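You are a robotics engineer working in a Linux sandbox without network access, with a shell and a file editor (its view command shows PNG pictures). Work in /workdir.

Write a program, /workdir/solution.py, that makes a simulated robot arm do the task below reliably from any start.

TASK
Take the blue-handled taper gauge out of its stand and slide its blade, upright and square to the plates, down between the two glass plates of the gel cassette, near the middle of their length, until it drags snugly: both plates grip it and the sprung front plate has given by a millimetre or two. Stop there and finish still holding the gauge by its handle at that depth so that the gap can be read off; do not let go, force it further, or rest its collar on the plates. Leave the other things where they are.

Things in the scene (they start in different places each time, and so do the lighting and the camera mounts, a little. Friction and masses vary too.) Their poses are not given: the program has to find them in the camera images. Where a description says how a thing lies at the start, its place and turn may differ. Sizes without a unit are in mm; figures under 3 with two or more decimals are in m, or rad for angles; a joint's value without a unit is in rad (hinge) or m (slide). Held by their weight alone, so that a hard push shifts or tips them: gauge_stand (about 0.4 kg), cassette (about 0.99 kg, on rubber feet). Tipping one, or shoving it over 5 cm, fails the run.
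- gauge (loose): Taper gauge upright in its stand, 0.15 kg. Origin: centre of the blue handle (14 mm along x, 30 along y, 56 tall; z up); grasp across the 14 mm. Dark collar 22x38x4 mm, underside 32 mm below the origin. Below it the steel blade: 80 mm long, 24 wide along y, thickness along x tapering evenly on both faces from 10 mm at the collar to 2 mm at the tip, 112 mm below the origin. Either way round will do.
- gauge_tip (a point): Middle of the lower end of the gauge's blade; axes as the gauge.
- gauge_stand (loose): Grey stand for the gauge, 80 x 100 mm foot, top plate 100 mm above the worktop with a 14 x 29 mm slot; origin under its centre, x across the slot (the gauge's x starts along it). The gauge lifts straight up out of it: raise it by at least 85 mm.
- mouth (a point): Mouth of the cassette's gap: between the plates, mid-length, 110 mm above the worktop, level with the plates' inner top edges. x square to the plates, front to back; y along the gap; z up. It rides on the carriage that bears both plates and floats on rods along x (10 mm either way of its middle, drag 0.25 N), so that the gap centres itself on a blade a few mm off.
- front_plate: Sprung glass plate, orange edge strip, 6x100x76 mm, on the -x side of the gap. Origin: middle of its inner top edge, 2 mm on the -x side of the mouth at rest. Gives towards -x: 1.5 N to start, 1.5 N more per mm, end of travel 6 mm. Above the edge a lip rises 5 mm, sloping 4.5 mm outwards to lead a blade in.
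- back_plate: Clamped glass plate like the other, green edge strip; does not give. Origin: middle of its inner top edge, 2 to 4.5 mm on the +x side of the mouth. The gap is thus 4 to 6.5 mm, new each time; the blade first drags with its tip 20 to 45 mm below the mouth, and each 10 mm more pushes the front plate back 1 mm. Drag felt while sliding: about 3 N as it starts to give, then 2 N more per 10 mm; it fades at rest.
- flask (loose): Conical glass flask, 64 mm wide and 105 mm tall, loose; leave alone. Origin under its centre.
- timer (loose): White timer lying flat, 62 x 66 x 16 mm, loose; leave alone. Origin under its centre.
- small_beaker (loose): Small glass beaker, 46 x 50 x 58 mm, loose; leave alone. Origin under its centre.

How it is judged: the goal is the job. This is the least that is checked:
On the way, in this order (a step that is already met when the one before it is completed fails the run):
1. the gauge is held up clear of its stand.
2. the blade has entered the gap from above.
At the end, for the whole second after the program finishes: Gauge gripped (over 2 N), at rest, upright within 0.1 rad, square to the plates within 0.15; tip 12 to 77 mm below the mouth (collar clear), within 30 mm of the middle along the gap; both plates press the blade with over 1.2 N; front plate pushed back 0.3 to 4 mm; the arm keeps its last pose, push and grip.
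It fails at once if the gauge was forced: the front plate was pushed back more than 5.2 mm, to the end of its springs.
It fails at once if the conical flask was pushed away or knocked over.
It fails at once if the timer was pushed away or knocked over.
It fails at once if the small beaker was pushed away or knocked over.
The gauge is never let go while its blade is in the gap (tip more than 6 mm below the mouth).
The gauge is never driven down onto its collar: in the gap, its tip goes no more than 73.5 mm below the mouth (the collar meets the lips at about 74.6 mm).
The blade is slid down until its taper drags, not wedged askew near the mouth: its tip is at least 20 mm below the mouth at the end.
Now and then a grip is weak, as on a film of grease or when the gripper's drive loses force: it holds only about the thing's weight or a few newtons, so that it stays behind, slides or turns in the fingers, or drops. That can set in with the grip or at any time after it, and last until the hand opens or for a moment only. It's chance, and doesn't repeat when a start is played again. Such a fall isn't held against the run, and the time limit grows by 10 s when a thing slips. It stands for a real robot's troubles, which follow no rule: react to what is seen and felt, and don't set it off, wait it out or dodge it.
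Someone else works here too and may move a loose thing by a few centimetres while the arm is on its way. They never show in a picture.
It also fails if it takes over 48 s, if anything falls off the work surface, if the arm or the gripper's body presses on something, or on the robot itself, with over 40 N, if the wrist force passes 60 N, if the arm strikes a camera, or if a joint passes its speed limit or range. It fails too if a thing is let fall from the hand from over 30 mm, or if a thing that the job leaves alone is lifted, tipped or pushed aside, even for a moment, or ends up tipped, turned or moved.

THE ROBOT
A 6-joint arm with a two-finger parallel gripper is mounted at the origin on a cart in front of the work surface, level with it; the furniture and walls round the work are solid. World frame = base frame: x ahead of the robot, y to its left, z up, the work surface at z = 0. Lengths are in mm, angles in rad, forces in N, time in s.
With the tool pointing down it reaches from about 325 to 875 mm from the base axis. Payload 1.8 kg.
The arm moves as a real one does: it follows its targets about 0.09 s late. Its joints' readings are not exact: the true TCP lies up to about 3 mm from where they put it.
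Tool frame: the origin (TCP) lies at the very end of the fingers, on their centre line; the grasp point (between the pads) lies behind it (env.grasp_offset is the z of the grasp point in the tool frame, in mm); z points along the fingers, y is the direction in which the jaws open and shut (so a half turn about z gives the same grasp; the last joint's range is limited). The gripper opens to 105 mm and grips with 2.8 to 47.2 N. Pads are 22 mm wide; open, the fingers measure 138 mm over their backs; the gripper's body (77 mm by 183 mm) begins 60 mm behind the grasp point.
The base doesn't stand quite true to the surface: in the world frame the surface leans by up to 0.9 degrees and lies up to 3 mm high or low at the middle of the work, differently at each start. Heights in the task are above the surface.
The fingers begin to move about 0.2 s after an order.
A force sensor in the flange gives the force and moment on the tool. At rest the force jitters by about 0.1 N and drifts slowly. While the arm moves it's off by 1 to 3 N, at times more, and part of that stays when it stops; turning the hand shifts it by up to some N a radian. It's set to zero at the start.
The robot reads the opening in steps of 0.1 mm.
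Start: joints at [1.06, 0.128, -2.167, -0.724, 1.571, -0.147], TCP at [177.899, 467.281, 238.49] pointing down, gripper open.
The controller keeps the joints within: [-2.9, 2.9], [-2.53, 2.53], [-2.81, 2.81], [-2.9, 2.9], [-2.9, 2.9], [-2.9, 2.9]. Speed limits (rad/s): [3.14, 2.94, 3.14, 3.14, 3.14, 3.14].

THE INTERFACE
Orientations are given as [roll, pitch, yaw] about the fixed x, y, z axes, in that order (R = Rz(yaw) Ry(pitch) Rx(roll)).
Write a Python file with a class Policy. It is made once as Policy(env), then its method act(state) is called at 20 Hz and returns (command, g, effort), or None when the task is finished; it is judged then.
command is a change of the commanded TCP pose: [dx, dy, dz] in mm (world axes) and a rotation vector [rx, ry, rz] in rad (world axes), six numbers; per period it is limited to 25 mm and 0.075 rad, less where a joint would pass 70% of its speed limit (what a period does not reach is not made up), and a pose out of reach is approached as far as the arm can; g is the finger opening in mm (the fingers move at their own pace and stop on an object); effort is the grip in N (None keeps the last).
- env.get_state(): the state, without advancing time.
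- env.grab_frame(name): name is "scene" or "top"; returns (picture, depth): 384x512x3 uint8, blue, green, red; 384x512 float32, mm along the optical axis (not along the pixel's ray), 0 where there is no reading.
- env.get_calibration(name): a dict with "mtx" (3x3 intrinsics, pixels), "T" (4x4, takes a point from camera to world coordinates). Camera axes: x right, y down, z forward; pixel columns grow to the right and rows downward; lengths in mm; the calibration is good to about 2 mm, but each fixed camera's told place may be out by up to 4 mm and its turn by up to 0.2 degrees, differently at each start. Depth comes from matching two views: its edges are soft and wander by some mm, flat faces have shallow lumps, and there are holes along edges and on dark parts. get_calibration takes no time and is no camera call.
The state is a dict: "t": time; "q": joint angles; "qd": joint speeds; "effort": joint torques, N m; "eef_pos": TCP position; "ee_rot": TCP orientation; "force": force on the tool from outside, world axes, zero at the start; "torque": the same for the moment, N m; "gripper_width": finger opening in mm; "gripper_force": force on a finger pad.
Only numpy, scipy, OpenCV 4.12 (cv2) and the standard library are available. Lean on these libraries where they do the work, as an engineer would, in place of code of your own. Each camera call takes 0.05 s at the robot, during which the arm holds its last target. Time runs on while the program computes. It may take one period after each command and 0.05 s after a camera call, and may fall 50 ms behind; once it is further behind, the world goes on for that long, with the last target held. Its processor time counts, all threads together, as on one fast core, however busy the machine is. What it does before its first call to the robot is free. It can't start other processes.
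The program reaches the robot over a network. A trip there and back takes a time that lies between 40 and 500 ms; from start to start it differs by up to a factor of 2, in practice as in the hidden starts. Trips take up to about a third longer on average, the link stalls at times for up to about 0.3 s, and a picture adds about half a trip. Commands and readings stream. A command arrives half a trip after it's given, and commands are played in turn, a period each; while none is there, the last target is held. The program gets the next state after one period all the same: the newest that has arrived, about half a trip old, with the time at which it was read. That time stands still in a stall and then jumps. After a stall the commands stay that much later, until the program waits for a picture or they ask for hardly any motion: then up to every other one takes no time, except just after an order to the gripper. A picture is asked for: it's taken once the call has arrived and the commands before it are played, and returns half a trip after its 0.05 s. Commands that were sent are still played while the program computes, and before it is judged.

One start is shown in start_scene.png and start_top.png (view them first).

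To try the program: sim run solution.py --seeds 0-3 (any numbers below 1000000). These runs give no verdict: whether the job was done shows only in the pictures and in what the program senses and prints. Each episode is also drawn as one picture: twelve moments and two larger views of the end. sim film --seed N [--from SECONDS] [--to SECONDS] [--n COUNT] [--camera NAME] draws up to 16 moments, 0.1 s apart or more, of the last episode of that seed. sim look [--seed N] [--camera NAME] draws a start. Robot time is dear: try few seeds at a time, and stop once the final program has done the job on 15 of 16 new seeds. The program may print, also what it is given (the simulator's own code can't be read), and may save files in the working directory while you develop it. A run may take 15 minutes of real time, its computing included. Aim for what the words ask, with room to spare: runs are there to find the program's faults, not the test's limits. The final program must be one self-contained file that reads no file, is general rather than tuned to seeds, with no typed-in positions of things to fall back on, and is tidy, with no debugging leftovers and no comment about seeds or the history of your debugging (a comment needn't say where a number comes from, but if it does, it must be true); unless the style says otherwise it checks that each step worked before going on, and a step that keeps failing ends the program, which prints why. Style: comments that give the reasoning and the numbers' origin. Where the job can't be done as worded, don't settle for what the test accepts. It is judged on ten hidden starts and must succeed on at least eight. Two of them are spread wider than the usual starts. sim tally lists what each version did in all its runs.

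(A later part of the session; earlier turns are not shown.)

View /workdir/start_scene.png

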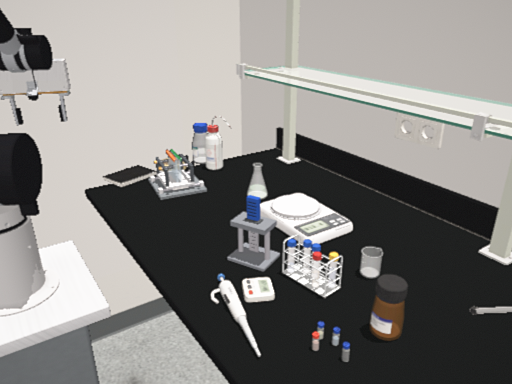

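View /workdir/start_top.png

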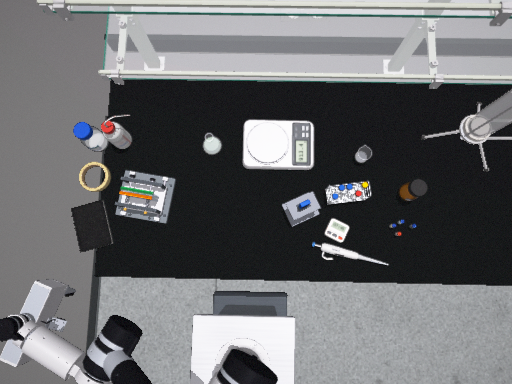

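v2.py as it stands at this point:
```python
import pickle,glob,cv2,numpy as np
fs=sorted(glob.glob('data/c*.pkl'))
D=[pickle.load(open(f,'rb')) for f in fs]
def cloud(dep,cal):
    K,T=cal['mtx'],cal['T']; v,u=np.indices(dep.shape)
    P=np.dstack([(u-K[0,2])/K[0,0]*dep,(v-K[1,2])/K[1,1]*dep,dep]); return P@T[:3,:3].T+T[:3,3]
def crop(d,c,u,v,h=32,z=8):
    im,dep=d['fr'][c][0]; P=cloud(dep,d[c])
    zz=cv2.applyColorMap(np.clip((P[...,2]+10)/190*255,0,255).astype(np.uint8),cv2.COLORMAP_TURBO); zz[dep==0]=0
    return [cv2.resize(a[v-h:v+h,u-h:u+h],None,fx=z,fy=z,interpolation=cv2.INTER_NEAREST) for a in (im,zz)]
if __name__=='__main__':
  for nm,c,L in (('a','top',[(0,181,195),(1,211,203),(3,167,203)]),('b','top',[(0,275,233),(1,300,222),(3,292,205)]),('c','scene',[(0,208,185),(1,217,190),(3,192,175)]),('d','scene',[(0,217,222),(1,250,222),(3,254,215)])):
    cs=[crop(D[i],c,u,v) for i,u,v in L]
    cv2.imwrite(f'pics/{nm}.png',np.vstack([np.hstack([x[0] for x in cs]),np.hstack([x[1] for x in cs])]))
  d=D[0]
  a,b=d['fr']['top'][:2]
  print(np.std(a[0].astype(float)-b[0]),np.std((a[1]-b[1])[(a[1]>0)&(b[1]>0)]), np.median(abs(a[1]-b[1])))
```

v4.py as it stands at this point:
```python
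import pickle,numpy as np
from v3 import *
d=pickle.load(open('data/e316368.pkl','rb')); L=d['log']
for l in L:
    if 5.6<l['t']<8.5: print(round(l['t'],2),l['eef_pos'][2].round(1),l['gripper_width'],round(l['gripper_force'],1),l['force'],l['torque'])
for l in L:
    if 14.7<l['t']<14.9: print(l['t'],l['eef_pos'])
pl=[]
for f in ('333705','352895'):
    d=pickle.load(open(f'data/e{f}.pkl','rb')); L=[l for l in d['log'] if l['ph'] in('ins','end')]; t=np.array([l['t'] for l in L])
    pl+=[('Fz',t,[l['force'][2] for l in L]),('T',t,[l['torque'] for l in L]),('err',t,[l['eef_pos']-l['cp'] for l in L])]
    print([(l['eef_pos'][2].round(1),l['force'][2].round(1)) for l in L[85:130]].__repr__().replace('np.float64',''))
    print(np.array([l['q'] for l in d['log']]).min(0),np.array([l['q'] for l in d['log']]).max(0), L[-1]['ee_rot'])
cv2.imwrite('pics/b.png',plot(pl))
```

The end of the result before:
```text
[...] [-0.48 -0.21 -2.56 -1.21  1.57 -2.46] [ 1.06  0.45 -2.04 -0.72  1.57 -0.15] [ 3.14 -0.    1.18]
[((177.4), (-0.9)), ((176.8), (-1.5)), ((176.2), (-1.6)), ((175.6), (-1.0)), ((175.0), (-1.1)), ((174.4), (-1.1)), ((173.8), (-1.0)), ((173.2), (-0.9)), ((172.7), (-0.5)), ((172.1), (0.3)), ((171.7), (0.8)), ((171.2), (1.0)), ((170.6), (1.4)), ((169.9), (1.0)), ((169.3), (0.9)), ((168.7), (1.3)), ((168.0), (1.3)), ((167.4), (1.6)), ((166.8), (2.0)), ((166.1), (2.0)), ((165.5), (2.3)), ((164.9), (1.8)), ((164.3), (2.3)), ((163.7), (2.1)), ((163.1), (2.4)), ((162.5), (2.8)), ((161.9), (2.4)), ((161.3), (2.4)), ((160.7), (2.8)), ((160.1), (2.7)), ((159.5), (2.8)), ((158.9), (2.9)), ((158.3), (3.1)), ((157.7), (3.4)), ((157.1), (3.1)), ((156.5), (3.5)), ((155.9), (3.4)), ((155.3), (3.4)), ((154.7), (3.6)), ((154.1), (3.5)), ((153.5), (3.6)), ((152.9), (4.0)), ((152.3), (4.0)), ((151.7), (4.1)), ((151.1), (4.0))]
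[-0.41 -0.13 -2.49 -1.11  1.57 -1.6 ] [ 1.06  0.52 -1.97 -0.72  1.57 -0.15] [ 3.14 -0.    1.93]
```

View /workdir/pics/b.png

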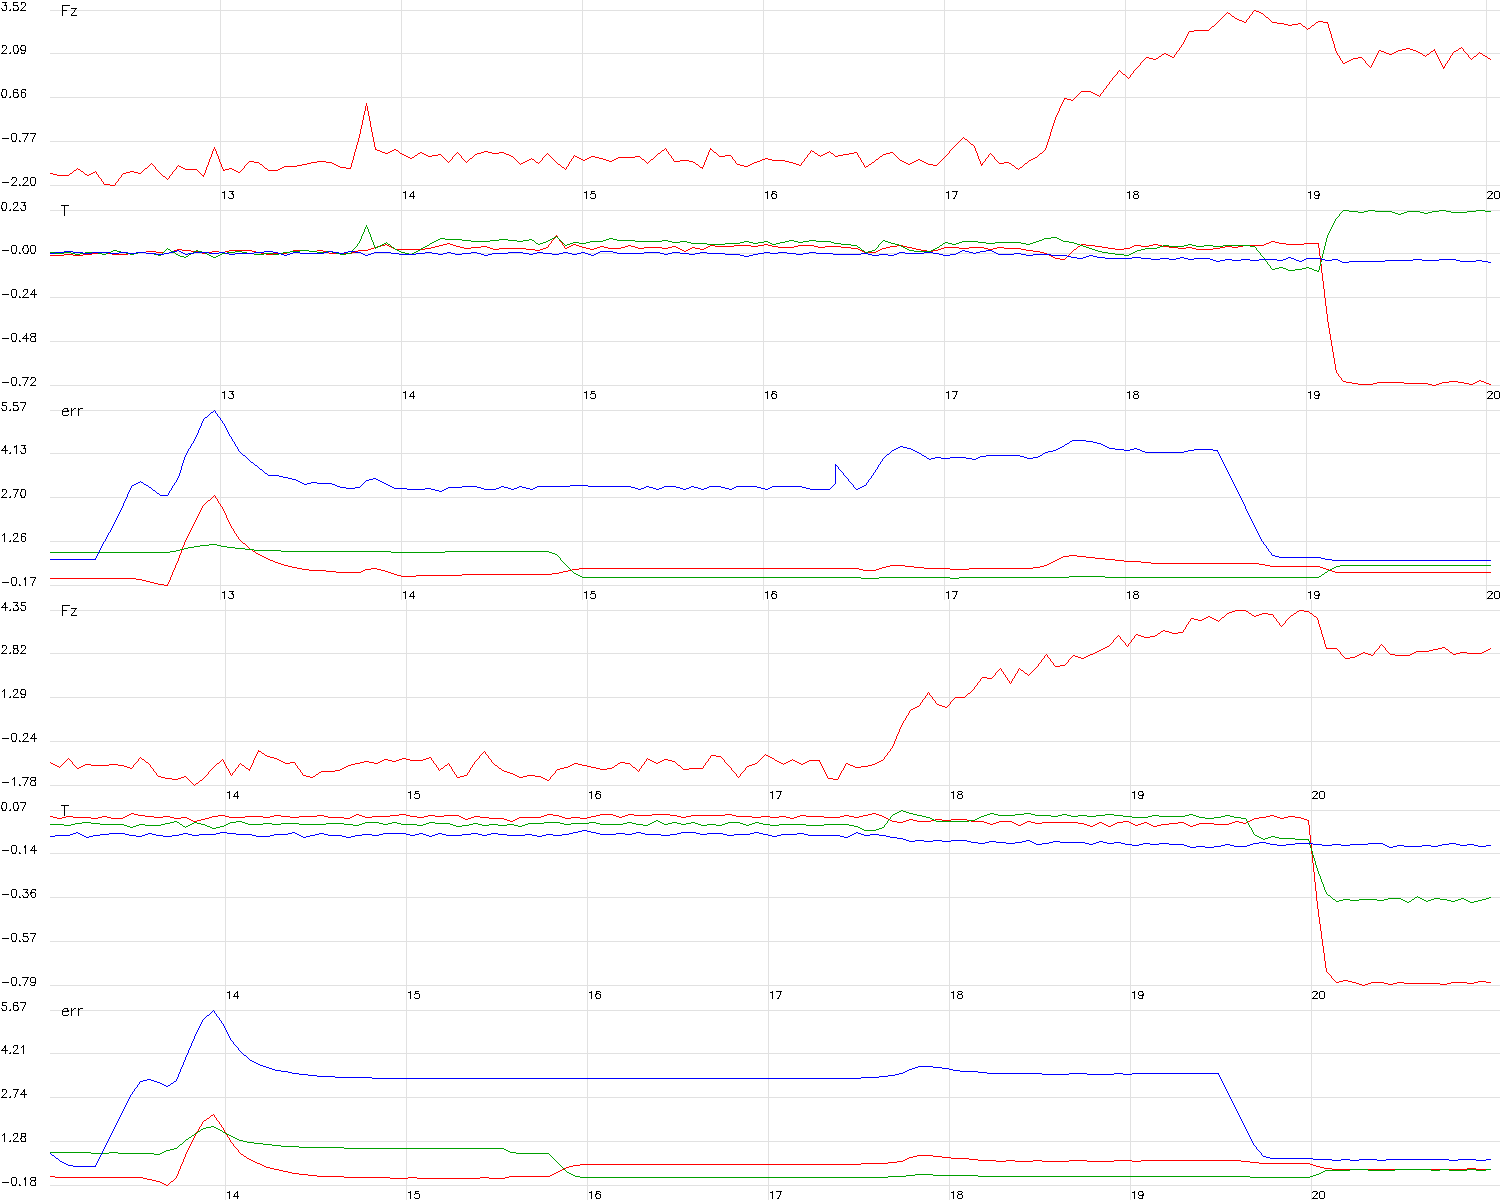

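```bash
cd /workdir; cat > solution.py <<'E'
"""Take the taper gauge from its stand and slide it into the gel cassette until it drags.

The top camera says where things lie. The arm hides them from it once it is near, so the
scene camera, which sees under the hand, checks that they have stayed put, shows how the
gauge hangs in the fingers and lines it up with the gap. The depth is then found by feel.

Units are mm, rad, N and s. A pose is [x, y, z, yaw] of the TCP, the tool pointing down.
"""
from dataclasses import dataclass
from itertools import product

import cv2
import numpy as np
from scipy.optimize import least_squares
from scipy.spatial.transform import Rotation
from scipy.special import expit

DT = 0.05
UP = np.array([0.0, 0.0, 1.0])

# Sizes from the task description. The gauge's origin is the centre of its handle.
HANDLE = np.array([14.0, 30.0, 56.0])
TIP_DROP = 112.0            # origin to tip
SEATED_HEIGHT = 132.0       # origin in the stand: top plate 100 + collar's underside 32
MOUTH_HEIGHT = 110.0
LIP_HEIGHT = 5.0
STRIP_LENGTH = 100.0
TIP_THICKNESS, TAPER = 2.0, 0.1     # the blade thickens by 8 mm in 80
PAD_WIDTH = 22.0
FINGER_THICKNESS = 16.5     # (138 over the backs - 105 opening) / 2

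# Measured in the cameras' pictures.
STRIP_RISE = 2.5            # middle of a coloured strip above the mouth
STRIP_SPAN = 9.7            # the strips' centre lines lie this much further apart than the gap
BLUE = (100, 110, 50), (120, 255, 255)      # OpenCV HSV ranges
ORANGE = (5, 120, 120), (24, 255, 255)
GREEN = (55, 90, 70), (85, 255, 255)

# Grasp. The fingertips stop 8 mm above the collar, twice the expected error in height:
# nearly the whole handle is between the pads, and its end shows below them.
GRASP_DROP = 20.0           # TCP below the origin
OPENING = 70.0              # 28 mm to spare a side, yet the fingers stay over the stand
GRIP = 45.0
# The gauge can slide about 48 mm before it leaves the pads; it has to clear the lips even then.
CARRY_CLEARANCE = 45.0

# Insertion. Depths are of the tip below the mouth.
ENTRY_DEPTH = 6.0           # past the lips, and well short of the earliest drag at 20
SNUG_TRAVEL = 15.0          # beyond the first drag: 1.5 mm of give, between "one or two"
MAX_DEPTH = 67.0            # the widest gap needs 45 + 15; 73.5 is the limit
CREEP_SPEED = 12.0          # the force noise is about 0.2 N at this speed
MAX_LEAD = 7.0              # of the command over the reading: bounds the push in a link stall
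BLOCKED_FORCE = 5.0         # sliding down a lip takes about 2 N
MAX_DRAG = 12.0             # twice the described drag at 1.5 mm of give
SLIP = 4.0                  # a smaller change of the gauge's height in the hand may be noise


class Failure(Exception):
    """A step cannot be made to work; the message says why."""


def heading(yaw):
    return np.array([np.cos(yaw), np.sin(yaw), 0.0])


def box(centre, yaw, low, high):
    """Corners of a box that spans low..high in an upright frame at centre."""
    return centre + Rotation.from_euler("z", yaw).apply(list(product(*zip(low, high))))


def fold(yaw):
    """The direction that is the same up to a half turn and lies nearest to 0."""
    return (yaw + np.pi / 2) % np.pi - np.pi / 2


# ---------------------------------------------------------------- perception

class View:
    """One picture with its camera's geometry."""

    def __init__(self, calibration, picture, depth):
        self.mtx = calibration["mtx"]
        self.rot, self.origin = calibration["T"][:3, :3], calibration["T"][:3, 3]
        self.bgr, self.depth = picture.astype(np.float32), depth
        self.hsv = cv2.cvtColor(picture, cv2.COLOR_BGR2HSV)

    def project(self, points):
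        uvw = (points - self.origin) @ self.rot @ self.mtx.T
        return uvw[..., :2] / uvw[..., 2:]

    def rays(self, pixels):
        return np.insert(pixels, 2, 1, axis=-1) @ np.linalg.inv(self.mtx).T @ self.rot.T

    def at_height(self, pixels, z):
        rays = self.rays(pixels)
        return self.origin + rays * (z - self.origin[2]) / rays[..., 2:]

    def cloud(self, pixels):
        depth = self.depth[pixels[:, 1], pixels[:, 0]]
        return (self.origin + self.rays(pixels) * depth[:, None])[depth > 0]

    def across(self, point):
        """The level direction that runs to the right in the picture at point."""
        right = np.cross(point - self.origin, UP)
        return right / np.linalg.norm(right)

    def offset(self, point, shift):
        """A shift in pixels at point, as mm [across, up]."""
        steps = self.project(point + np.array([self.across(point), UP])) - self.project(point)
        return np.linalg.solve(steps.T, shift)

    def blobs(self, colour, min_pixels):
        count, labels, stats, _ = cv2.connectedComponentsWithStats(cv2.inRange(self.hsv, *colour))
        for i in range(1, count):
            x, y, w, h, area = stats[i]
            if area >= min_pixels:
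                yield np.argwhere(labels[y:y + h, x:x + w] == i)[:, ::-1] + (x, y)

    def top_of(self, pixels):
        """Height of a blob by depth; soft edges pull many of its readings down."""
        points = self.cloud(pixels)
        return np.percentile(points[:, 2], 80) if len(points) else np.nan

    def coverage(self, blob, tint, margin):
        """The pixels in and round a blob, and how much of each its colour covers.

        tint weighs blue, green and red so that greys give 0: a mixed pixel on an edge then
        scores in proportion, which places the edge to a fraction of a 3 mm pixel.
        """
        mask = np.zeros(self.depth.shape, np.uint8)
        mask[blob[:, 1], blob[:, 0]] = 1
        pixels = cv2.findNonZero(cv2.dilate(mask, None, iterations=margin))[:, 0]
        full = np.percentile(self.bgr[blob[:, 1], blob[:, 0]] @ tint, 40)
        return pixels, np.clip(self.bgr[pixels[:, 1], pixels[:, 0]] @ tint / full, 0, 1)

    def silhouette(self, corners, pixels):
        """How much of each pixel a convex body covers, blurred as the camera blurs it."""
        outline = self.project(corners)
        outline = outline[cv2.convexHull(outline.astype(np.float32), returnPoints=False)[:, 0]]
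        inward = (np.roll(outline, -1, axis=0) - outline)[:, ::-1] * (-1, 1)
        inward /= np.linalg.norm(inward, axis=1, keepdims=True)
        return expit(3.5 * (pixels @ inward.T - (outline * inward).sum(axis=1)).min(axis=1))


class Worktop:
    """The work surface as a plane, from the depth of both cameras."""

    def __init__(self, views):
        planes = []
        for view in views:
            points = view.cloud(np.argwhere(np.ones_like(view.depth[::4, ::4]))[:, ::-1] * 4)
            reach = np.hypot(points[:, 0], points[:, 1])
            points = points[(abs(points[:, 2]) < 20) & (points[:, 0] > 325) & (reach < 800)]
            if len(points) < 200:
                raise Failure("the work surface is not seen")
            rows = np.c_[points[:, :2], np.ones(len(points))]
            planes.append(least_squares(lambda p: rows @ p - points[:, 2], np.zeros(3),
                                        jac=lambda p: rows, loss="cauchy", f_scale=3).x)
        self.plane = np.mean(planes, axis=0)
        # The cameras' error in height is as large as the surface's own 3 mm, so half of the
        # level that they see is believed. The lean they see well.
        self.plane[2] -= 0.5 * self.height(points.mean(axis=0))

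    def height(self, point):
        return self.plane @ (point[0], point[1], 1.0)


@dataclass
class Gauge:
    centre: np.ndarray
    yaw: float
    sighting: np.ndarray    # where the scene camera saw it, mm [across, up] from centre
    in_stand: bool


@dataclass
class Cassette:
    mouth: np.ndarray
    yaw: float
    gap: float

    @property
    def first_drag(self):
        """The depth at which the blade is as thick as the gap looks."""
        return float(np.clip((self.gap - TIP_THICKNESS) / TAPER, 20, 45))


def find_cassette(top, worktop):
    """The mouth lies midway between an orange and a green strip of the plates' length."""
    def strips(colour, tint):
        for blob in top.blobs(colour, 40):
            guess = top.at_height(blob.mean(axis=0), MOUTH_HEIGHT)
            z = worktop.height(guess) + MOUTH_HEIGHT + STRIP_RISE
            if not abs(top.top_of(blob) - z) < 25:
                continue
            pixels, weights = top.coverage(blob, tint, 1)
            weights[weights < 0.15] = 0
            points = top.at_height(pixels, z)
            spread, axes = np.linalg.eigh(np.cov(points[:, :2].T, aweights=weights))
            # An even bar of length L has a variance of L^2 / 12. A short one is partly hidden.
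            if abs(np.sqrt(12 * spread[1]) - STRIP_LENGTH) < 8:
                yield np.average(points, axis=0, weights=weights), np.append(axes[:, 0], 0)

    for (front, n1), (back, n2) in product(strips(ORANGE, (-1, 0, 1)),
                                           strips(GREEN, (-0.5, 1, -0.5))):
        span = back - front
        if np.linalg.norm(span) < 22 and abs(n1 @ n2) > 0.99:
            normal = n1 * np.sign(n1 @ span) + n2 * np.sign(n2 @ span)
            yaw = np.arctan2(normal[1], normal[0])
            return Cassette((front + back) / 2 - STRIP_RISE * UP, yaw,
                            span @ heading(yaw) - STRIP_SPAN)
    return None


def sight_cassette(scene, cassette):
    """Where the scene camera sees the orange strip, in mm [across, up] from its due place."""
    strip = (cassette.mouth + STRIP_RISE * UP
             - heading(cassette.yaw) * (cassette.gap + STRIP_SPAN) / 2)
    # The window holds the strip with 10 mm of camera error; the brass nuts are further out.
    window = box(strip, cassette.yaw, (-14, -62, -12), (14, 62, 12))
    blobs = [b for b in scene.blobs(ORANGE, 15) if scene.silhouette(window, b).mean() > 0.7]
    if not blobs:
        return None
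    pixels, weights = scene.coverage(max(blobs, key=len), (0, -1, 1), 1)
    return scene.offset(strip, np.average(pixels, axis=0, weights=weights) - scene.project(strip))


def sight_handle(scene, centre, yaw, opening=None, lowest=-15.0):
    """Where the scene camera sees the upright handle, in mm [across, up] from centre.

    The fingers, at the given opening, and the hand above hide part of it. So the match asks
    only that the part sure to be exposed is blue and that no blue lies just outside the
    whole. Returns None if there is no such match between lowest and 15 mm up.
    """
    half = HANDLE / 2
    whole = box(centre, yaw, -half, half)
    lower = box(centre, yaw, -half, half - 14 * UP)
    surround = box(centre, yaw, -half - 5, half + 5)

    def regions(pixels):
        exposed = scene.silhouette(lower, pixels)
        if opening is not None:
            side = np.sign((scene.origin - centre) @ heading(yaw))
            finger = box(centre, yaw, (side * opening / 2, -PAD_WIDTH / 2 - 2, -GRASP_DROP - 4),
                         (side * (opening / 2 + FINGER_THICKNESS), PAD_WIDTH / 2 + 2, 60))
            exposed = exposed * (1 - scene.silhouette(finger, pixels))
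        return exposed, scene.silhouette(whole, pixels)

    u, v, w, h = cv2.boundingRect(scene.project(surround).astype(np.float32))
    grid = np.dstack(np.meshgrid(np.arange(u, u + w), np.arange(v, v + h))).reshape(-1, 2)
    exposed, body = regions(grid)
    rim = scene.silhouette(surround, grid) - body

    # Search in whole pixels, 15 mm to either side ...
    scale = abs(scene.offset(centre, (1, 1)))
    left, above, below = np.ceil([15 / scale[0], 15 / scale[1], -lowest / scale[1]]).astype(int)
    if u < left or v < above or u + w + left > scene.depth.shape[1] \
            or v + h + below > scene.depth.shape[0]:
        return None
    area = np.s_[v - above:v + h + below, u - left:u + w + left]
    blue = cv2.inRange(scene.hsv[area], *BLUE).astype(np.float32) / 255
    template = np.float32((exposed - 0.5 * rim) / exposed.sum()).reshape(h, w)
    _, score, _, best = cv2.minMaxLoc(cv2.matchTemplate(blue, template, cv2.TM_CCORR))
    if score < 0.35:
        return None
    coarse = np.subtract(best, (left, above))

    # ... then refine on the edge pixels' share of blue.
    near = body + rim > 0.5
    pixels = grid[near] + coarse
    blueness = scene.bgr[pixels[:, 1], pixels[:, 0]] @ (1, 0, -1)
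    share = np.clip(blueness / np.percentile(blueness[exposed[near] > 0.6], 60), 0, 1)

    def misfit(shift):
        least, most = regions(pixels - shift)
        return share - np.clip(share, least, most)

    return scene.offset(centre, least_squares(misfit, coarse + 0.01, loss="soft_l1",
                                              f_scale=0.3, max_nfev=20).x)


def fit_handle_yaw(views, centre, yaw):
    """Fit the handle's outline in both pictures; from above alone it is only 10 pixels long."""
    seen = []
    for view in views:
        outline = box(centre, yaw, -HANDLE / 2, HANDLE / 2)
        blob = max(view.blobs(BLUE, 20), key=lambda b: view.silhouette(outline, b).sum())
        seen.append(view.coverage(blob, (1, 0, -1), 2))

    def misfit(p):
        # Each camera has its own shift, for its error, and the handle may look a little thin.
        outline = box(centre, p[0], -HANDLE / 2 - p[1], HANDLE / 2 + p[1])
        return np.concatenate([view.silhouette(outline, pixels - shift) - share
                               for view, (pixels, share), shift
                               in zip(views, seen, p[2:].reshape(2, 2))])

    return fold(least_squares(misfit, [yaw, 0, 0, 0, 0, 0], x_scale=[0.1, 1, 1, 1, 1, 1],
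                              loss="soft_l1", f_scale=0.3, max_nfev=30).x[0])


def find_gauge(top, scene, worktop, cassette):
    """The upright gauge: a blue thing of the handle's size and height in both pictures."""
    for blob in top.blobs(BLUE, 25):
        # The tubes' blue caps are lower than this, and the bottle's cap is larger.
        z = top.top_of(blob)
        if not 135 < z < 240:
            continue
        points = top.at_height(blob, z)
        spread, axes = np.linalg.eigh(np.cov(points[:, :2].T))
        width, length = np.sqrt(12 * spread)
        if width > 32 or not 22 < length < 50:
            continue
        yaw = fold(np.arctan2(axes[1, 0], axes[0, 0]))

        # A gauge that has slid out of the fingers may be standing in the gap, at any height.
        in_stand = np.linalg.norm((points.mean(axis=0) - cassette.mouth)[:2]) > STRIP_LENGTH / 2
        if in_stand:
            z = worktop.height(points.mean(axis=0)) + SEATED_HEIGHT
        else:
            z, yaw = z - HANDLE[2] / 2, fold(cassette.yaw)
        # The blob is the top and the facing sides, so its middle is that of the whole handle.
        pixels, share = top.coverage(blob, (1, 0, -1), 1)
        centre = top.at_height(np.average(pixels, axis=0, weights=share), z)
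        if sight_handle(scene, centre, yaw) is None:
            continue
        if in_stand:
            yaw = fit_handle_yaw((top, scene), centre, yaw)
        sighting = sight_handle(scene, centre, yaw)
        if sighting is None:
            continue
        # The cameras err independently and about equally: split their difference.
        trust = np.array([0.5, 0.0 if in_stand else 1.0])
        centre = centre + (trust * sighting) @ [scene.across(centre), UP]
        return Gauge(centre, yaw, (1 - trust) * sighting, in_stand)
    return None


def find_drag_onset(trace):
    """The TCP height at which the plates began to drag, from (z, upward force), or None.

    The spring's 1.5 N of preload and 1.5 N/mm make the drag a step that doubles in the next
    10 mm, whatever the friction. Fitting that shape to the whole trace ignores the sensor's
    offset and single bumps, as a threshold would not.
    """
    z, force = np.array(trace).T
    onsets = z[8:-3]
    onsets = onsets[(onsets > z[-1] + 3) & (onsets < z[0] - 3)]
    if not len(onsets):
        return None
    travel = onsets[:, None] - z
    shape = np.clip(travel, 0, 1) * (1 + travel / 10)
    shape -= shape.mean(axis=1, keepdims=True)
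    match, norm = shape @ force, (shape ** 2).sum(axis=1)
    best = np.argmax(match / np.sqrt(norm))
    # The step is 2 to 3 N; the reading wanders by well under 1 N at creeping speed.
    return onsets[best] if match[best] / norm[best] > 1.0 else None


# ---------------------------------------------------------------- the job

class Policy:
    """The job is one generator that yields a command a period."""

    def __init__(self, env):
        self.env = env
        self.calibration = {name: env.get_calibration(name) for name in ("top", "scene")}
        self.state = env.get_state()
        self.pose = np.append(self.state["eef_pos"], self.state["ee_rot"][2])   # as commanded
        self.opening = OPENING
        self.worktop = self.gauge = self.cassette = None
        self.cassette_sighting = None   # how the scene camera saw it when it was located
        self.grasp = None               # the pose at which the gauge was taken
        self.hang = None                # TCP to tip
        self.job = self.run()

    def act(self, state):
        self.state = state
        try:
            return next(self.job, None)
        except Failure as why:
            print(f"Stopped at {state['t']:.1f} s: {why}")
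            return None

    def note(self, text):
        print(f"{self.state['t']:5.1f} s  {text}")

    def look(self, camera):
        return View(self.calibration[camera], *self.env.grab_frame(camera))

    # ---- motion

    def step(self, pose):
        change, self.pose = pose - self.pose, np.array(pose, float)
        return np.r_[change[:3], 0, 0, change[3]], self.opening, GRIP

    def wait(self, seconds, until=lambda: False):
        """Hold still. Counts the readings' own time, so a stall of the link does not count."""
        end = self.state["t"] + seconds
        while self.state["t"] < end and not until():
            yield self.step(self.pose)

    def move(self, goal, speed=450.0, abort=lambda: False):
        """Move smoothly and arrive. Going round the base keeps the path within reach."""
        def polar(p):
            return np.array([np.hypot(p[0], p[1]), np.arctan2(p[1], p[0]), p[2], p[3]])

        start = polar(self.pose)
        way = polar(goal) - start
        # The peak speed of this profile is 1.5 times its mean. 1.4 rad/s is within a command's
        # limit, and 1.9 rad/s at the last joint within 70% of that joint's.
        length = np.linalg.norm([way[0], way[1] * (start[0] + way[0] / 2), way[2]])
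        seconds = 1.5 * max(length / speed, abs(way[3]) / 1.4, abs(way[1] - way[3]) / 1.9, 0.25)
        for s in np.linspace(0, 1, int(np.ceil(seconds / DT)) + 1)[1:]:
            if abort():
                return
            radius, angle, z, yaw = start + way * s * s * (3 - 2 * s)
            yield self.step(np.array([radius * np.cos(angle), radius * np.sin(angle), z, yaw]))

        def error():
            return np.linalg.norm(self.state["eef_pos"] - self.pose[:3])

        # Friction in the joints leaves the arm up to about 2 mm off its target.
        yield from self.wait(2.0, lambda: error() < 3 and abs(self.state["qd"]).max() < 0.03)
        if error() > 6:
            raise Failure(f"the arm stopped {error():.0f} mm short of {self.pose[:3].round()}")

    def move_to_height(self, z, speed=200.0, abort=lambda: False):
        yield from self.move(np.r_[self.pose[:2], z, self.pose[3]], speed, abort)

    def creep(self, floor, max_force, trace):
        """Go down slowly to the height floor(); False if the force rises by max_force first.

        (z, upward force) is added to trace, whose first readings are taken as no load.
        """
        while True:
            z, force = self.state["eef_pos"][2], self.state["force"][2]
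            if not trace or abs(z - trace[-1][0]) > 0.1:
                trace.append((z, force))
            if force - np.median([f for _, f in trace[:8]]) > max_force:
                return False
            goal = floor()
            if self.pose[2] <= goal + 1e-6 and z < self.pose[2] + 2:
                return True
            if self.state["t"] > self.deadline:
                raise Failure("the arm does not follow its commands down")
            lower = max(self.pose[2] - CREEP_SPEED * DT, z - MAX_LEAD, goal)
            yield self.step(np.r_[self.pose[:2], min(lower, self.pose[2]), self.pose[3]])

    deadline = 70.0

    def carry_height(self):
        return self.cassette.mouth[2] + LIP_HEIGHT + CARRY_CLEARANCE + TIP_DROP - GRASP_DROP

    def tool_yaws(self):
        """Tool yaws at the gauge and at the cassette that close the jaws across the blade.

        Of the ways round, take the least turning that keeps the last joint, whose angle is
        the first joint's less the yaw, 0.15 rad inside its range.
        """
        def last_joint(point, yaw):
            # The TCP lies 73 mm to the side of the arm's plane (from the start pose).
            return np.arctan2(point[1], point[0]) - np.arcsin(73 / np.hypot(*point[:2])) - yaw

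        turns = np.pi * np.array([-1.5, -0.5, 0.5, 1.5])
        ways = [(a, b) for a, b in product(self.gauge.yaw + turns, self.cassette.yaw + turns)
                if max(abs(last_joint(self.gauge.centre, a)),
                       abs(last_joint(self.cassette.mouth, b))) < 2.75]
        return min(ways, key=lambda w: abs(w[0] - self.pose[3]) + 3 * abs(w[1] - w[0]))

    def step_aside(self, point, turn):
        """Swing round the base, away from point, so that the top camera can see it."""
        yield from self.move_to_height(max(self.pose[2], self.carry_height()))
        place = np.hypot(*point[:2]) * heading(np.arctan2(point[1], point[0]) + turn)
        yield from self.move(np.r_[place[:2], self.pose[2:]])

    # ---- the grip

    def holding(self):
        return abs(self.state["gripper_width"] - HANDLE[0]) < 2 and self.state["gripper_force"] > 1

    def grip_is_firm(self):
        return self.holding() and self.state["gripper_force"] > GRIP / 2

    def open_hand(self):
        self.opening = OPENING
        yield from self.wait(2.0, lambda: self.state["gripper_width"] > OPENING - 5)

    def sight_held_gauge(self, scene, yaw):
        """The held handle in mm [across, up] from where the arm's reading and hang put it."""
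        centre = self.env.get_state()["eef_pos"] + (TIP_DROP - self.hang) * UP
        lowest = self.hang - TIP_DROP + GRASP_DROP - 55
        return sight_handle(scene, centre, yaw, HANDLE[0], min(lowest, -15))

    # ---- steps

    def survey(self):
        for _ in range(3):
            top, scene = self.look("top"), self.look("scene")
            self.worktop = Worktop((top, scene))
            self.cassette = find_cassette(top, self.worktop)
            self.gauge = self.cassette and find_gauge(top, scene, self.worktop, self.cassette)
            if self.gauge:
                self.cassette_sighting = sight_cassette(scene, self.cassette)
                return
        raise Failure(f"the {'gauge' if self.cassette else 'cassette'} is not seen")

    def find_gauge_again(self):
        for turn in (0.45, -0.55):
            yield from self.step_aside(self.gauge.centre, turn)
            top = self.look("top")
            self.cassette = find_cassette(top, self.worktop) or self.cassette
            gauge = find_gauge(top, self.look("scene"), self.worktop, self.cassette)
            if gauge:
                self.gauge = gauge
                return
        raise Failure("the gauge is not standing anywhere; it cannot be taken if it has toppled")

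    def find_cassette_again(self):
        for turn in (-0.4, 0.5):
            yield from self.step_aside(self.cassette.mouth, turn)
            cassette = find_cassette(self.look("top"), self.worktop)
            if cassette:
                # The hand may be in the scene camera's way here; that view is taken later.
                self.cassette, self.cassette_sighting = cassette, None
                return
        raise Failure("the cassette is no longer seen")

    def gauge_in_place(self):
        sighting = sight_handle(self.look("scene"), self.gauge.centre, self.gauge.yaw, OPENING)
        # A move along the line of sight shows as a change of height, about 0.4 times as large.
        return sighting is not None and np.all(abs(sighting - self.gauge.sighting) < (3.5, 3))

    def take_gauge(self):
        """Grip the gauge and hold it up clear, firmly and without it sliding."""
        for _ in range(6):
            gauge = self.gauge
            grasp = np.r_[gauge.centre - GRASP_DROP * UP, self.tool_yaws()[0]]
            # Someone may move it until the last moment: look from just above, and from round it.
            yield from self.move(np.r_[grasp[:2], gauge.centre[2] + HANDLE[2] / 2 + 15, grasp[3]])
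            in_place = self.gauge_in_place()
            if in_place:
                yield from self.move(grasp, 120)
                in_place = self.gauge_in_place()
            if not in_place:
                self.note("the gauge has moved; looking for it again")
                yield from self.find_gauge_again()
                continue

            self.opening = 0.0
            yield from self.wait(1.5, self.grip_is_firm)
            yield from self.wait(0.3)
            self.grasp = grasp
            self.hang = self.state["eef_pos"][2] - gauge.centre[2] + TIP_DROP
            if self.grip_is_firm():
                yield from self.move_to_height(self.carry_height(),
                                               abort=lambda: not self.grip_is_firm())
            if self.holding():
                sighting = self.sight_held_gauge(self.look("scene"), gauge.yaw)
                sag = 0.0 if sighting is None else gauge.sighting[1] - sighting[1]
                self.note(f"sag {sag:.1f} {sighting} {gauge.sighting}")
                if sighting is not None and sag < SLIP and self.grip_is_firm():
                    return
                self.note(f"the grip is weak ({self.state['gripper_force']:.0f} N, the gauge "
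                          f"slid {sag:.0f} mm); taking it anew")
                yield from self.put_back(max(sag, 0.0))
            else:
                self.note("the handle is not between the fingers; taking it anew")
            yield from self.open_hand()
        raise Failure("no firm grip on the gauge in six tries")

    def put_back(self, sag):
        """Lower the gauge the way it came up, feeling for the seat over the last 10 mm."""
        seat = self.grasp[2] + sag
        if self.pose[2] > seat + 10:
            yield from self.move_to_height(seat + 10, 150)
        if self.holding():
            yield from self.creep(lambda: seat, BLOCKED_FORCE, [])

    def line_up(self, nudge):
        """Hang the blade over the gap. Returns False if the gauge has left the hand."""
        for _ in range(4):
            cassette = self.cassette
            yaw = self.pose[3] + fold(cassette.yaw + np.pi / 2 - self.pose[3])
            planned = self.tool_yaws()[1]
            yaw = planned if abs(planned - self.grasp[3]) > np.pi / 2 else yaw
            yield from self.move(np.r_[cassette.mouth[:2], self.carry_height(), yaw])
            if not self.holding():
                return False
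            scene = self.look("scene")
            strip = sight_cassette(scene, cassette)
            before = strip if self.cassette_sighting is None else self.cassette_sighting
            self.note(f"strip {strip} {before}")
            if strip is None or np.any(abs(strip - before) > (3, 2.5)):
                self.note("the cassette has moved; looking for it again")
                yield from self.find_cassette_again()
                continue
            self.cassette_sighting = strip
            handle = self.sight_held_gauge(scene, cassette.yaw)
            if handle is None:
                self.note("the handle is not seen in the hand")
                continue

            # Handle and strip are in one picture, so the camera's and the arm's errors drop
            # out of their difference. It mixes a miss across the gap (about 3 mm expected)
            # with a harmless one along it (2 mm) and noise (1 mm); share it out by variance.
            right, normal = scene.across(cassette.mouth), heading(cassette.yaw)
            seen = handle - strip
            seen[0] += (self.env.get_state()["eef_pos"] - self.pose[:3]) @ right
            cos = right @ normal
            miss = seen[0] * 9 * cos / (9 * cos ** 2 + 4 * (1 - cos ** 2) + 1)
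            self.hang -= seen[1]
            self.note(f"seen {seen} miss {miss:.1f} hang {self.hang:.1f}")
            # Starting downwards throws the TCP 2 to 3 mm aside for a moment, so come down
            # most of the way now and enter without reversing any joint.
            place = cassette.mouth + (nudge - miss) * normal
            yield from self.move(np.r_[place[:2], self.height_for(-LIP_HEIGHT - 9), yaw], 120)
            return True
        raise Failure("the blade cannot be lined up with the gap")

    def height_for(self, depth):
        """The TCP height that puts the tip at depth."""
        return self.cassette.mouth[2] - depth + self.hang

    def depth(self):
        return self.height_for(0) - self.state["eef_pos"][2]

    def measure_hang(self, scene):
        """Update hang from the picture; returns how far the gauge has slid down."""
        handle = self.sight_held_gauge(scene, self.cassette.yaw)
        if handle is None:
            return None
        slid = self.cassette_sighting[1] - handle[1]
        self.hang += slid
        self.note(f"handle {handle} slid {slid:.1f} depth {self.depth():.1f}")
        return slid

    def enter(self, trace):
        """Lower the tip past the lips. True if it is then between the plates."""
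        if not (yield from self.creep(lambda: self.height_for(ENTRY_DEPTH), BLOCKED_FORCE, trace)):
            self.note(f"the tip is blocked at a depth of {self.depth():.0f} mm")
            return False
        scene = self.look("scene")
        strip = sight_cassette(scene, self.cassette)
        self.note(f"strip {strip}")
        # The carriage may have floated up to 7 mm to meet the blade; more is someone's doing.
        if strip is None or np.any(abs(strip - self.cassette_sighting) > (8, 5)):
            self.note("the gap is no longer under the blade")
            return False
        return self.holding() and self.measure_hang(scene) is not None

    def slide_until_snug(self, trace):
        """Go on until the plates have dragged for SNUG_TRAVEL. True if that is confirmed."""
        def floor():
            onset = find_drag_onset(trace)
            deepest = self.height_for(MAX_DEPTH)
            return deepest if onset is None else max(onset - SNUG_TRAVEL, deepest)

        yield from self.creep(floor, MAX_DRAG, trace)
        onset = find_drag_onset(trace)
        if onset is None:
            self.note("no drag was felt")
            return False
        first_drag = self.height_for(0) - onset
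        self.note(f"drag felt from a depth of {first_drag:.1f} mm; "
                  f"the gap's look gave {self.cassette.first_drag:.1f} mm")

        for _ in range(6):
            yield from self.wait(0.3)
            if not self.holding():
                return False
            slid = self.measure_hang(self.look("scene"))
            if slid is None:
                return False
            if abs(slid) > SLIP:
                # What was felt may have been the pads sliding, so go by the gap's look. The
                # hand must stay shut here; at worst the fingertips push on the collar.
                self.note(f"the gauge slid {abs(slid):.0f} mm in the fingers")
                first_drag = self.cassette.first_drag
            goal = min(first_drag + SNUG_TRAVEL, MAX_DEPTH)
            if self.depth() > goal - 3:
                self.note(f"snug: tip {self.depth():.0f} mm below the mouth, front plate back "
                          f"about {(self.depth() - first_drag) * TAPER:.1f} mm")
                return True
            if not (yield from self.creep(lambda: self.height_for(goal), MAX_DRAG, trace)):
                self.note("the blade is jammed")
                return False
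        raise Failure("the gauge keeps sliding in the fingers instead of going down the gap")

    def run(self):
        self.survey()
        yield from self.take_gauge()
        # After a miss, try a lip's width to either side.
        for nudge in (0.0, 0.0, 4.5, -4.5):
            trace = []
            if ((yield from self.line_up(nudge)) and (yield from self.enter(trace))
                    and (yield from self.slide_until_snug(trace))):
                # The joints make a last small jump after a stop; finish when that is over.
                yield from self.wait(1.0)
                if self.holding():
                    return
            if self.holding():
                yield from self.move_to_height(self.carry_height(), 120)
            if not self.holding():
                self.note("the gauge has left the fingers")
                yield from self.open_hand()
                yield from self.find_gauge_again()
                yield from self.take_gauge()
        raise Failure("the blade did not go snugly into the gap in four tries")
E
cat > devtail.py <<'E'

import pickle as _pk, os as _os, time as _tm
_Base=Policy
class Policy(_Base):
    def __init__(s,env):
        s.L=[]; s.FR=[]; s.weak=False
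        super().__init__(env)
    def look(s,c):
        im,dep=s.env.grab_frame(c); s.FR.append((c,im,dep,s.env.get_state(),s.pose.copy(),s.hang)); return View(s.calibration[c],im,dep)
    def act(s,st):
        s.L.append(dict(st,cp=s.pose.copy(),g=s.opening))
        w=s.opening==0 and st['gripper_force']<30 and any(l['gripper_force']>30 and l['g']==0 for l in s.L[-3:])
        if w and not s.weak: print('   DEV weak',round(st['t'],2),st['gripper_force'],st['eef_pos'].round())
        s.weak=w
        try: r=super().act(st)
        except Exception:
            import traceback; traceback.print_exc(); print(traceback.format_exc()); r=None
        if r is None:
            top=s.look('top'); s.look('scene')
            c=s.cassette
            if c is not None:
                n=heading(c.yaw); out=[]
                for col,t in ((ORANGE,(-1,0,1)),(GREEN,(-.5,1,-.5))):
                    bs=[b for b in top.blobs(col,6) if np.linalg.norm(top.at_height(b.mean(0),112)-c.mouth)<62 and abs((top.at_height(b.mean(0),112)-c.mouth)@n)<18]
                    if bs:
                        px,w=top.coverage(max(bs,key=len),t,1); w[w<.15]=0; P=top.at_height(px,c.mouth[2]+2.5)-c.mouth; out.append((P,w))
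                if len(out)==2:
                    y=np.cross(UP,n); lo=max((P@y)[w>.5].min() for P,w in out)+3; hi=min((P@y)[w>.5].max() for P,w in out)-5
                    if hi-lo>4:
                        x=[np.average(P@n,weights=w*(P@y>lo)*(P@y<hi)) for P,w in out]
                        print('   DEV give by top camera %.2f (over %.0f mm) back plate shift %.1f gap %.2f'%(x[1]-x[0]-c.gap-STRIP_SPAN,hi-lo,x[1]-(c.gap+STRIP_SPAN)/2,c.gap), 'mouth',c.mouth.round(),'yaw %.2f'%c.yaw,'gauge',s.gauge.centre.round(),'%.2f'%s.gauge.yaw,'grip %.0f'%st['gripper_force'])
            nm='data/r%d.pkl'%int(s.calibration['top']['T'][0,3]*1000); print('   DEV',nm)
            _pk.dump(dict(log=s.L,fr=s.FR,cal=s.calibration),open(nm,'wb'))
        return r
np.set_printoptions(precision=1,suppress=True)
E
cat > t3.py <<'E'
from solution import *
import pickle,time
from v2 import D
np.set_printoptions(precision=1,suppress=True,linewidth=170)
for d in D:
  for k in range(2):
    t=time.time()
    T,S=[View(d[c],*d['fr'][c][k]) for c in ('top','scene')]
    w=Worktop((T,S)); c=find_cassette(T,w); g=find_gauge(T,S,w,c)
    print(c.mouth,round(c.gap,2),sight_cassette(S,c),g.centre,round(np.degrees(g.yaw),1),g.sighting,round(time.time()-t,2))
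for f in ('333705','352895','316368'):
    d=pickle.load(open(f'data/e{f}.pkl','rb')); V={(tag,c):(View(d['cal'][c],im,dep),st) for tag,c,im,dep,st in d['fr']}
    T,S=V['0','top'][0],V['0','scene'][0]
    w=Worktop((T,S)); c=find_cassette(T,w); g=find_gauge(T,S,w,c); print(g,sight_cassette(S,c))
    for tag in('hov','pre'): print(tag,sight_handle(V[tag,'scene'][0],g.centre,g.yaw,50))
    h=V['closed','scene'][1]['eef_pos'][2]-g.centre[2]
    for tag in('closed','lift','over','end'):
        S,st=V[tag,'scene']; t=time.time(); print(tag,sight_handle(S,st['eef_pos']-h*UP,g.yaw if tag in('closed','lift') else c.yaw,14,-55),sight_cassette(S,c),round(time.time()-t,3))
E
python3 t3.py
```

```text
[537.2 214.8 109.7] 5.28 [-2.8 -6.2] [411.  -89.7 129.1] -22.8 [-1.8  0. ] 0.07
[537.2 214.7 109.8] 5.29 [-2.8 -6.3] [411.  -89.7 129.2] -22.8 [-1.7  0.1] 0.05
[537.6 120.8 116. ] 6.28 [-1.5 -0.9] [ 468.8 -160.   135.3] 21.7 [-1.3  1.8] 0.05
[537.6 120.8 116.1] 6.3 [-1.5 -1. ] [ 468.8 -160.   135.3] 21.8 [-1.3  1.8] 0.05
[514.8 250.5 111.5] 5.54 [ 3.6 -4.4] [ 532.9 -152.4  132.4] -27.7 [2.7 0.9] 0.05
[514.9 250.6 111.3] 5.58 [ 3.9 -4.3] [ 532.9 -152.4  132.3] -27.7 [2.7 0.9] 0.04
[525.4 258.1 115.5] 5.78 [-6.7 -5.3] [ 499.3 -146.7  131.8] 7.7 [-3.6 -0.6] 0.04
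[525.4 258.2 115.4] 5.76 [-6.7 -5.3] [ 499.3 -146.7  131.7] 7.8 [-3.6 -0.6] 0.04
[489.7 299.  110.8] 4.86 [-2.2 -1.1] [538.5  -9.3 133. ] -3.1 [-0.7  3.8] 0.05
[489.7 298.9 111.1] 4.84 [-2.2 -1.3] [538.4  -9.4 133.2] -3.3 [-0.7  3.7] 0.05
[467.1 183.8 113.7] 4.68 [-1.8 -3. ] [ 526.8 -140.7  131.4] 31.0 [-0.7  0.5] 0.05
[467.1 183.8 113.6] 4.67 [-1.6 -3.1] [ 526.8 -140.7  131.5] 30.8 [-0.6  0.4] 0.05
Gauge(centre=array([ 468.8, -160. ,  135.3]), yaw=np.float64(0.3787581292589228), sighting=array([-1.3,  1.9]), in_stand=np.True_) [-1.5 -0.9]
hov [-2.1  1.8]
pre [-1.2  1.8]
closed [0.5 3.8] [-2.9  0.6] 0.01
lift [0.6 3.9] [-1.5 -0.9] 0.01
over [2.4 4.9] [-1.9 -0.1] 0.008
end [2.2 4.8] [ 1.  -0.1] 0.012
Gauge(centre=array([ 532.9, -152.4,  132.3]), yaw=np.float64(-0.482188565198975), sighting=array([2.7, 0.9]), in_stand=np.True_) [ 3.9 -4.3]
hov [2.7 1. ]
pre [2.7 0.9]
closed [3.2 2.7] [ 4.4 -4.6] 0.01
lift [2.7 2.8] [ 3.9 -4.3] 0.011
over [2.  3.6] [ 4.4 -4.8] 0.008
end [2.1 3.8] [ 3.  -4.6] 0.008
Gauge(centre=array([ 499.3, -146.7,  131.8]), yaw=np.float64(0.13428165712210283), sighting=array([-3.6, -0.6]), in_stand=np.True_) [-6.6 -5.3]
hov [-4.1 -0.6]
pre [-4.  -0.6]
closed [-3.1  0.6] [-6.6 -5.3] 0.012
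lift None [-6.6 -5.3] 0.002
over None [-6.7 -5.2] 0.002
end None [12.1 -5.2] 0.002
```

```bash
cd /workdir; cat > ed.py <<'E'
import re
s=open('solution.py').read()
def rep(a,b):
    global s
    assert s.count(a)==1,(s.count(a),a)
    s=s.replace(a,b)
def between(a,b,new):
    global s
    i=s.index(a); j=s.index(b,i); s=s[:i]+new+s[j:]
E
cat > e1.py <<'E'
exec(open('ed.py').read())
rep('''        while True:
            z, force''','''        for _ in range(int(20 / DT)):
            z, force''')
rep('''            if self.state["t"] > self.deadline:
                raise Failure("the arm does not follow its commands down")
''','')
rep('''
    deadline = 70.0
''','''        raise Failure("the arm does not follow its commands down")
''')
between('    def tool_yaws','    def step_aside','''    def tool_yaw(self, point, yaw):
        """The tool yaw that closes the jaws along yaw, above point.

        Either way round will do: take the nearer one that keeps the last joint, whose angle
        is the first joint's less the tool's yaw, 0.15 rad inside its range.
        """
        # The TCP lies 73 mm to the side of the arm's plane (worked out from the start pose).
        first = np.arctan2(point[1], point[0]) - np.arcsin(73 / np.hypot(*point[:2]))
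        ways = yaw + np.pi * np.arange(-2.5, 3)
        return min(ways[abs(first - ways) < 2.75], key=lambda way: abs(way - self.pose[3]))

''')
rep('self.tool_yaws()[0]]','self.tool_yaw(gauge.centre, gauge.yaw)]')
between('            yaw = self.pose[3] + fold(','            yield from self.move(np.r_[cassette','            yaw = self.tool_yaw(cassette.mouth, cassette.yaw)\n')
rep('''            self.opening = 0.0
''','''            self.grasp = grasp
            self.hang = self.env.get_state()["eef_pos"][2] - gauge.centre[2] + TIP_DROP
            self.opening = 0.0
''')
rep('''            self.grasp = grasp
            self.hang = self.state["eef_pos"][2] - gauge.centre[2] + TIP_DROP
''','')
rep('''self.grip_is_firm():
                    return
''','''self.grip_is_firm():
                    self.level = sighting[1]
                    return
''')
rep('''        self.job = self''','''        self.level = None               # how high the scene camera saw the handle, at that hang
        self.job = self''')
rep('self.hang -= seen[1]','self.hang += self.level - handle[1]')
rep('slid = self.cassette_sighting[1] - handle[1]','slid = self.level - handle[1]')
rep('SLIP = 4.0','SLIP = 3.0')
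open('solution.py','w').write(s)
E
python3 e1.py; cat solution.py devtail.py > dev.py; sim run dev.py --seeds 2-6
```

```text
seed 2: ran (25.78 s)
  peaks (forces smoothed over 0.04 s; joint_speed as a share of its limit): {'wrist_N': 3.04, 'joint_speed': 0.41}; upsets: ['cassette was moved 19 mm at 11.2 s']
  printed:
      6.7 s  sag 1.3 [-3.4 -1.9] [-3.6 -0.6]
      8.5 s  strip [-6.6 -5.2] [-6.6 -5.3]
      8.5 s  seen [5.2 5.3] miss 4.7 hang 89.4
     11.2 s  strip [12.  -4.8]
     11.2 s  the gap is no longer under the blade
     13.2 s  strip [12.1 -5.4] [-6.6 -5.2]
     13.2 s  the cassette has moved; looking for it again
     16.0 s  strip [-6.4 -5.3] [-6.4 -5.3]
     16.0 s  seen [3.4 3.4] miss 3.0 hang 89.4
     18.7 s  strip [-6.6 -5. ]
     18.7 s  handle [-3.  -1.9] slid 0.0 depth 4.1
     22.8 s  drag felt from a depth of 35.1 mm; the gap's look gave 37.5 mm
     23.1 s  handle [-2.7 -1.6] slid -0.3 depth 49.0
     23.1 s  snug: tip 49 mm below the mouth, front plate back about 1.4 mm
       DEV give by top camera 1.36 (over 22 mm) back plate shift 1.0 gap 5.75 mouth [542. 249. 115.] yaw -0.33 gauge [ 499. -147.  132.] 0.13 grip 45
       DEV data/r316368.pkl
seed 3: ran (22.29 s)
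  peaks (forces smoothed over 0.04 s; joint_speed as a share of its limit): {'wrist_N': 3.02, 'joint_speed': 0.31}; upsets: ['cassette was moved 25 mm at 1.5 s']
  printed:
      7.0 s  sag -9.6 [-1.8  9.7] [-1.7  0.1]
      8.6 s  strip [-24.6  -1. ] [-2.8 -6.2]
      8.6 s  the cassette has moved; looking for it again
     11.9 s  strip [-3.7 -6.1] [-3.7 -6.1]
     11.9 s  seen [1.8 3. ] miss 1.6 hang 103.9
     14.6 s  strip [-3.8 -6. ]
     14.6 s  handle [-3.2  9.5] slid 0.2 depth 4.4
     19.1 s  drag felt from a depth of 41.2 mm; the gap's look gave 32.2 mm
     19.4 s  handle [-2.7 10. ] slid -0.2 depth 55.2
     19.4 s  snug: tip 55 mm below the mouth, front plate back about 1.4 mm
       DEV give by top camera 1.45 (over 28 mm) back plate shift -1.1 gap 5.22 mouth [524. 236. 110.] yaw 0.07 gauge [411. -90. 129.] -0.40 grip 45
       DEV data/r314584.pkl
seed 4: ran (16.67 s)
  peaks (forces smoothed over 0.04 s; joint_speed as a share of its limit): {'wrist_N': 4.16, 'joint_speed': 0.37}
  printed:
      6.2 s  sag 0.9 [-4.7  2.9] [-0.7  3.8]
      7.7 s  strip [-2.6 -0.7] [-2.2 -1. ]
      7.7 s  seen [-0.1  4.2] miss -0.1 hang 91.3
     10.4 s  strip [-3.  -0.1]
     10.4 s  handle [-4.4  3.2] slid -0.3 depth 4.0
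     13.7 s  drag felt from a depth of 27.7 mm; the gap's look gave 28.6 mm
     14.0 s  handle [-4.4  2.1] slid 0.8 depth 42.7
     14.0 s  snug: tip 43 mm below the mouth, front plate back about 1.5 mm
       DEV give by top camera 1.66 (over 20 mm) back plate shift -1.0 gap 4.86 mouth [490. 299. 111.] yaw -0.34 gauge [538.  -9. 133.] -0.05 grip 45
       DEV data/r349632.pkl
seed 5: ran (18.76 s)
  peaks (forces smoothed over 0.04 s; joint_speed as a share of its limit): {'wrist_N': 3.48, 'joint_speed': 0.55}
  printed:
      7.2 s  sag -2.8 [-3.   3.3] [-0.7  0.5]
      9.0 s  strip [-1.  -4.1] [-1.8 -2.9]
      9.0 s  seen [1.7 2.4] miss 1.6 hang 96.6
     11.8 s  strip [-1.  -4.4]
     11.8 s  handle [-0.6  3.6] slid -0.3 depth 3.8
     15.6 s  drag felt from a depth of 32.3 mm; the gap's look gave 26.8 mm
     15.9 s  handle [-0.6  3.6] slid -0.3 depth 46.3
     15.9 s  snug: tip 46 mm below the mouth, front plate back about 1.4 mm
       DEV give by top camera 1.10 (over 10 mm) back plate shift -0.5 gap 4.68 mouth [467. 184. 114.] yaw -0.18 gauge [ 527. -141.  131.] 0.54 grip 45
       DEV data/r311560.pkl
seed 6: ran (50.08 s, 0.06 s of it while the program computed)
  peaks (forces smoothed over 0.04 s; joint_speed as a share of its limit): {'wrist_N': 12.48, 'joint_speed': 0.29}
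  printed:
      6.7 s  sag 4.5 [-0.2  2.8] [-1.7  7.3]
      6.7 s  the grip is weak (45 N, the gauge slid 4 mm); taking it anew
     14.4 s  sag 4.3 [-0.3  3. ] [-1.7  7.3]
     14.4 s  the grip is weak (45 N, the gauge slid 4 mm); taking it anew
     22.2 s  sag 4.2 [-0.3  3. ] [-1.7  7.3]
     22.2 s  the grip is weak (45 N, the gauge slid 4 mm); taking it anew
       DEV weak 22.53 19.870372116565704 [ 457. -125.  258.]
     29.8 s  sag 4.5 [-0.   2.8] [-1.7  7.3]
     29.8 s  the grip is weak (45 N, the gauge slid 4 mm); taking it anew
     37.4 s  sag 4.3 [-0.2  3. ] [-1.7  7.3]
     37.4 s  the grip is weak (45 N, the gauge slid 4 mm); taking it anew
     45.2 s  sag 4.6 [-0.1  2.7] [-1.7  7.3]
     45.2 s  the grip is weak (45 N, the gauge slid 5 mm); taking it anew
    Stopped at 48.4 s: no firm grip on the gauge in six tries
       DEV give by top camera -0.09 (over 89 mm) back plate shift -0.1 gap 5.67 mouth [515. 185. 113.] yaw -0.10 gauge [ 457. -126.  135.] -0.39 grip 0
       DEV data/r335017.pkl
seed 2 drawn, picture: /workdir/pics/film_14_2.png
seed 3 drawn, picture: /workdir/pics/film_14_3.png
seed 4 drawn, picture: /workdir/pics/film_14_4.png
seed 5 drawn, picture: /workdir/pics/film_14_5.png
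seed 6 drawn, picture: /workdir/pics/film_14_6.png
5 run
```

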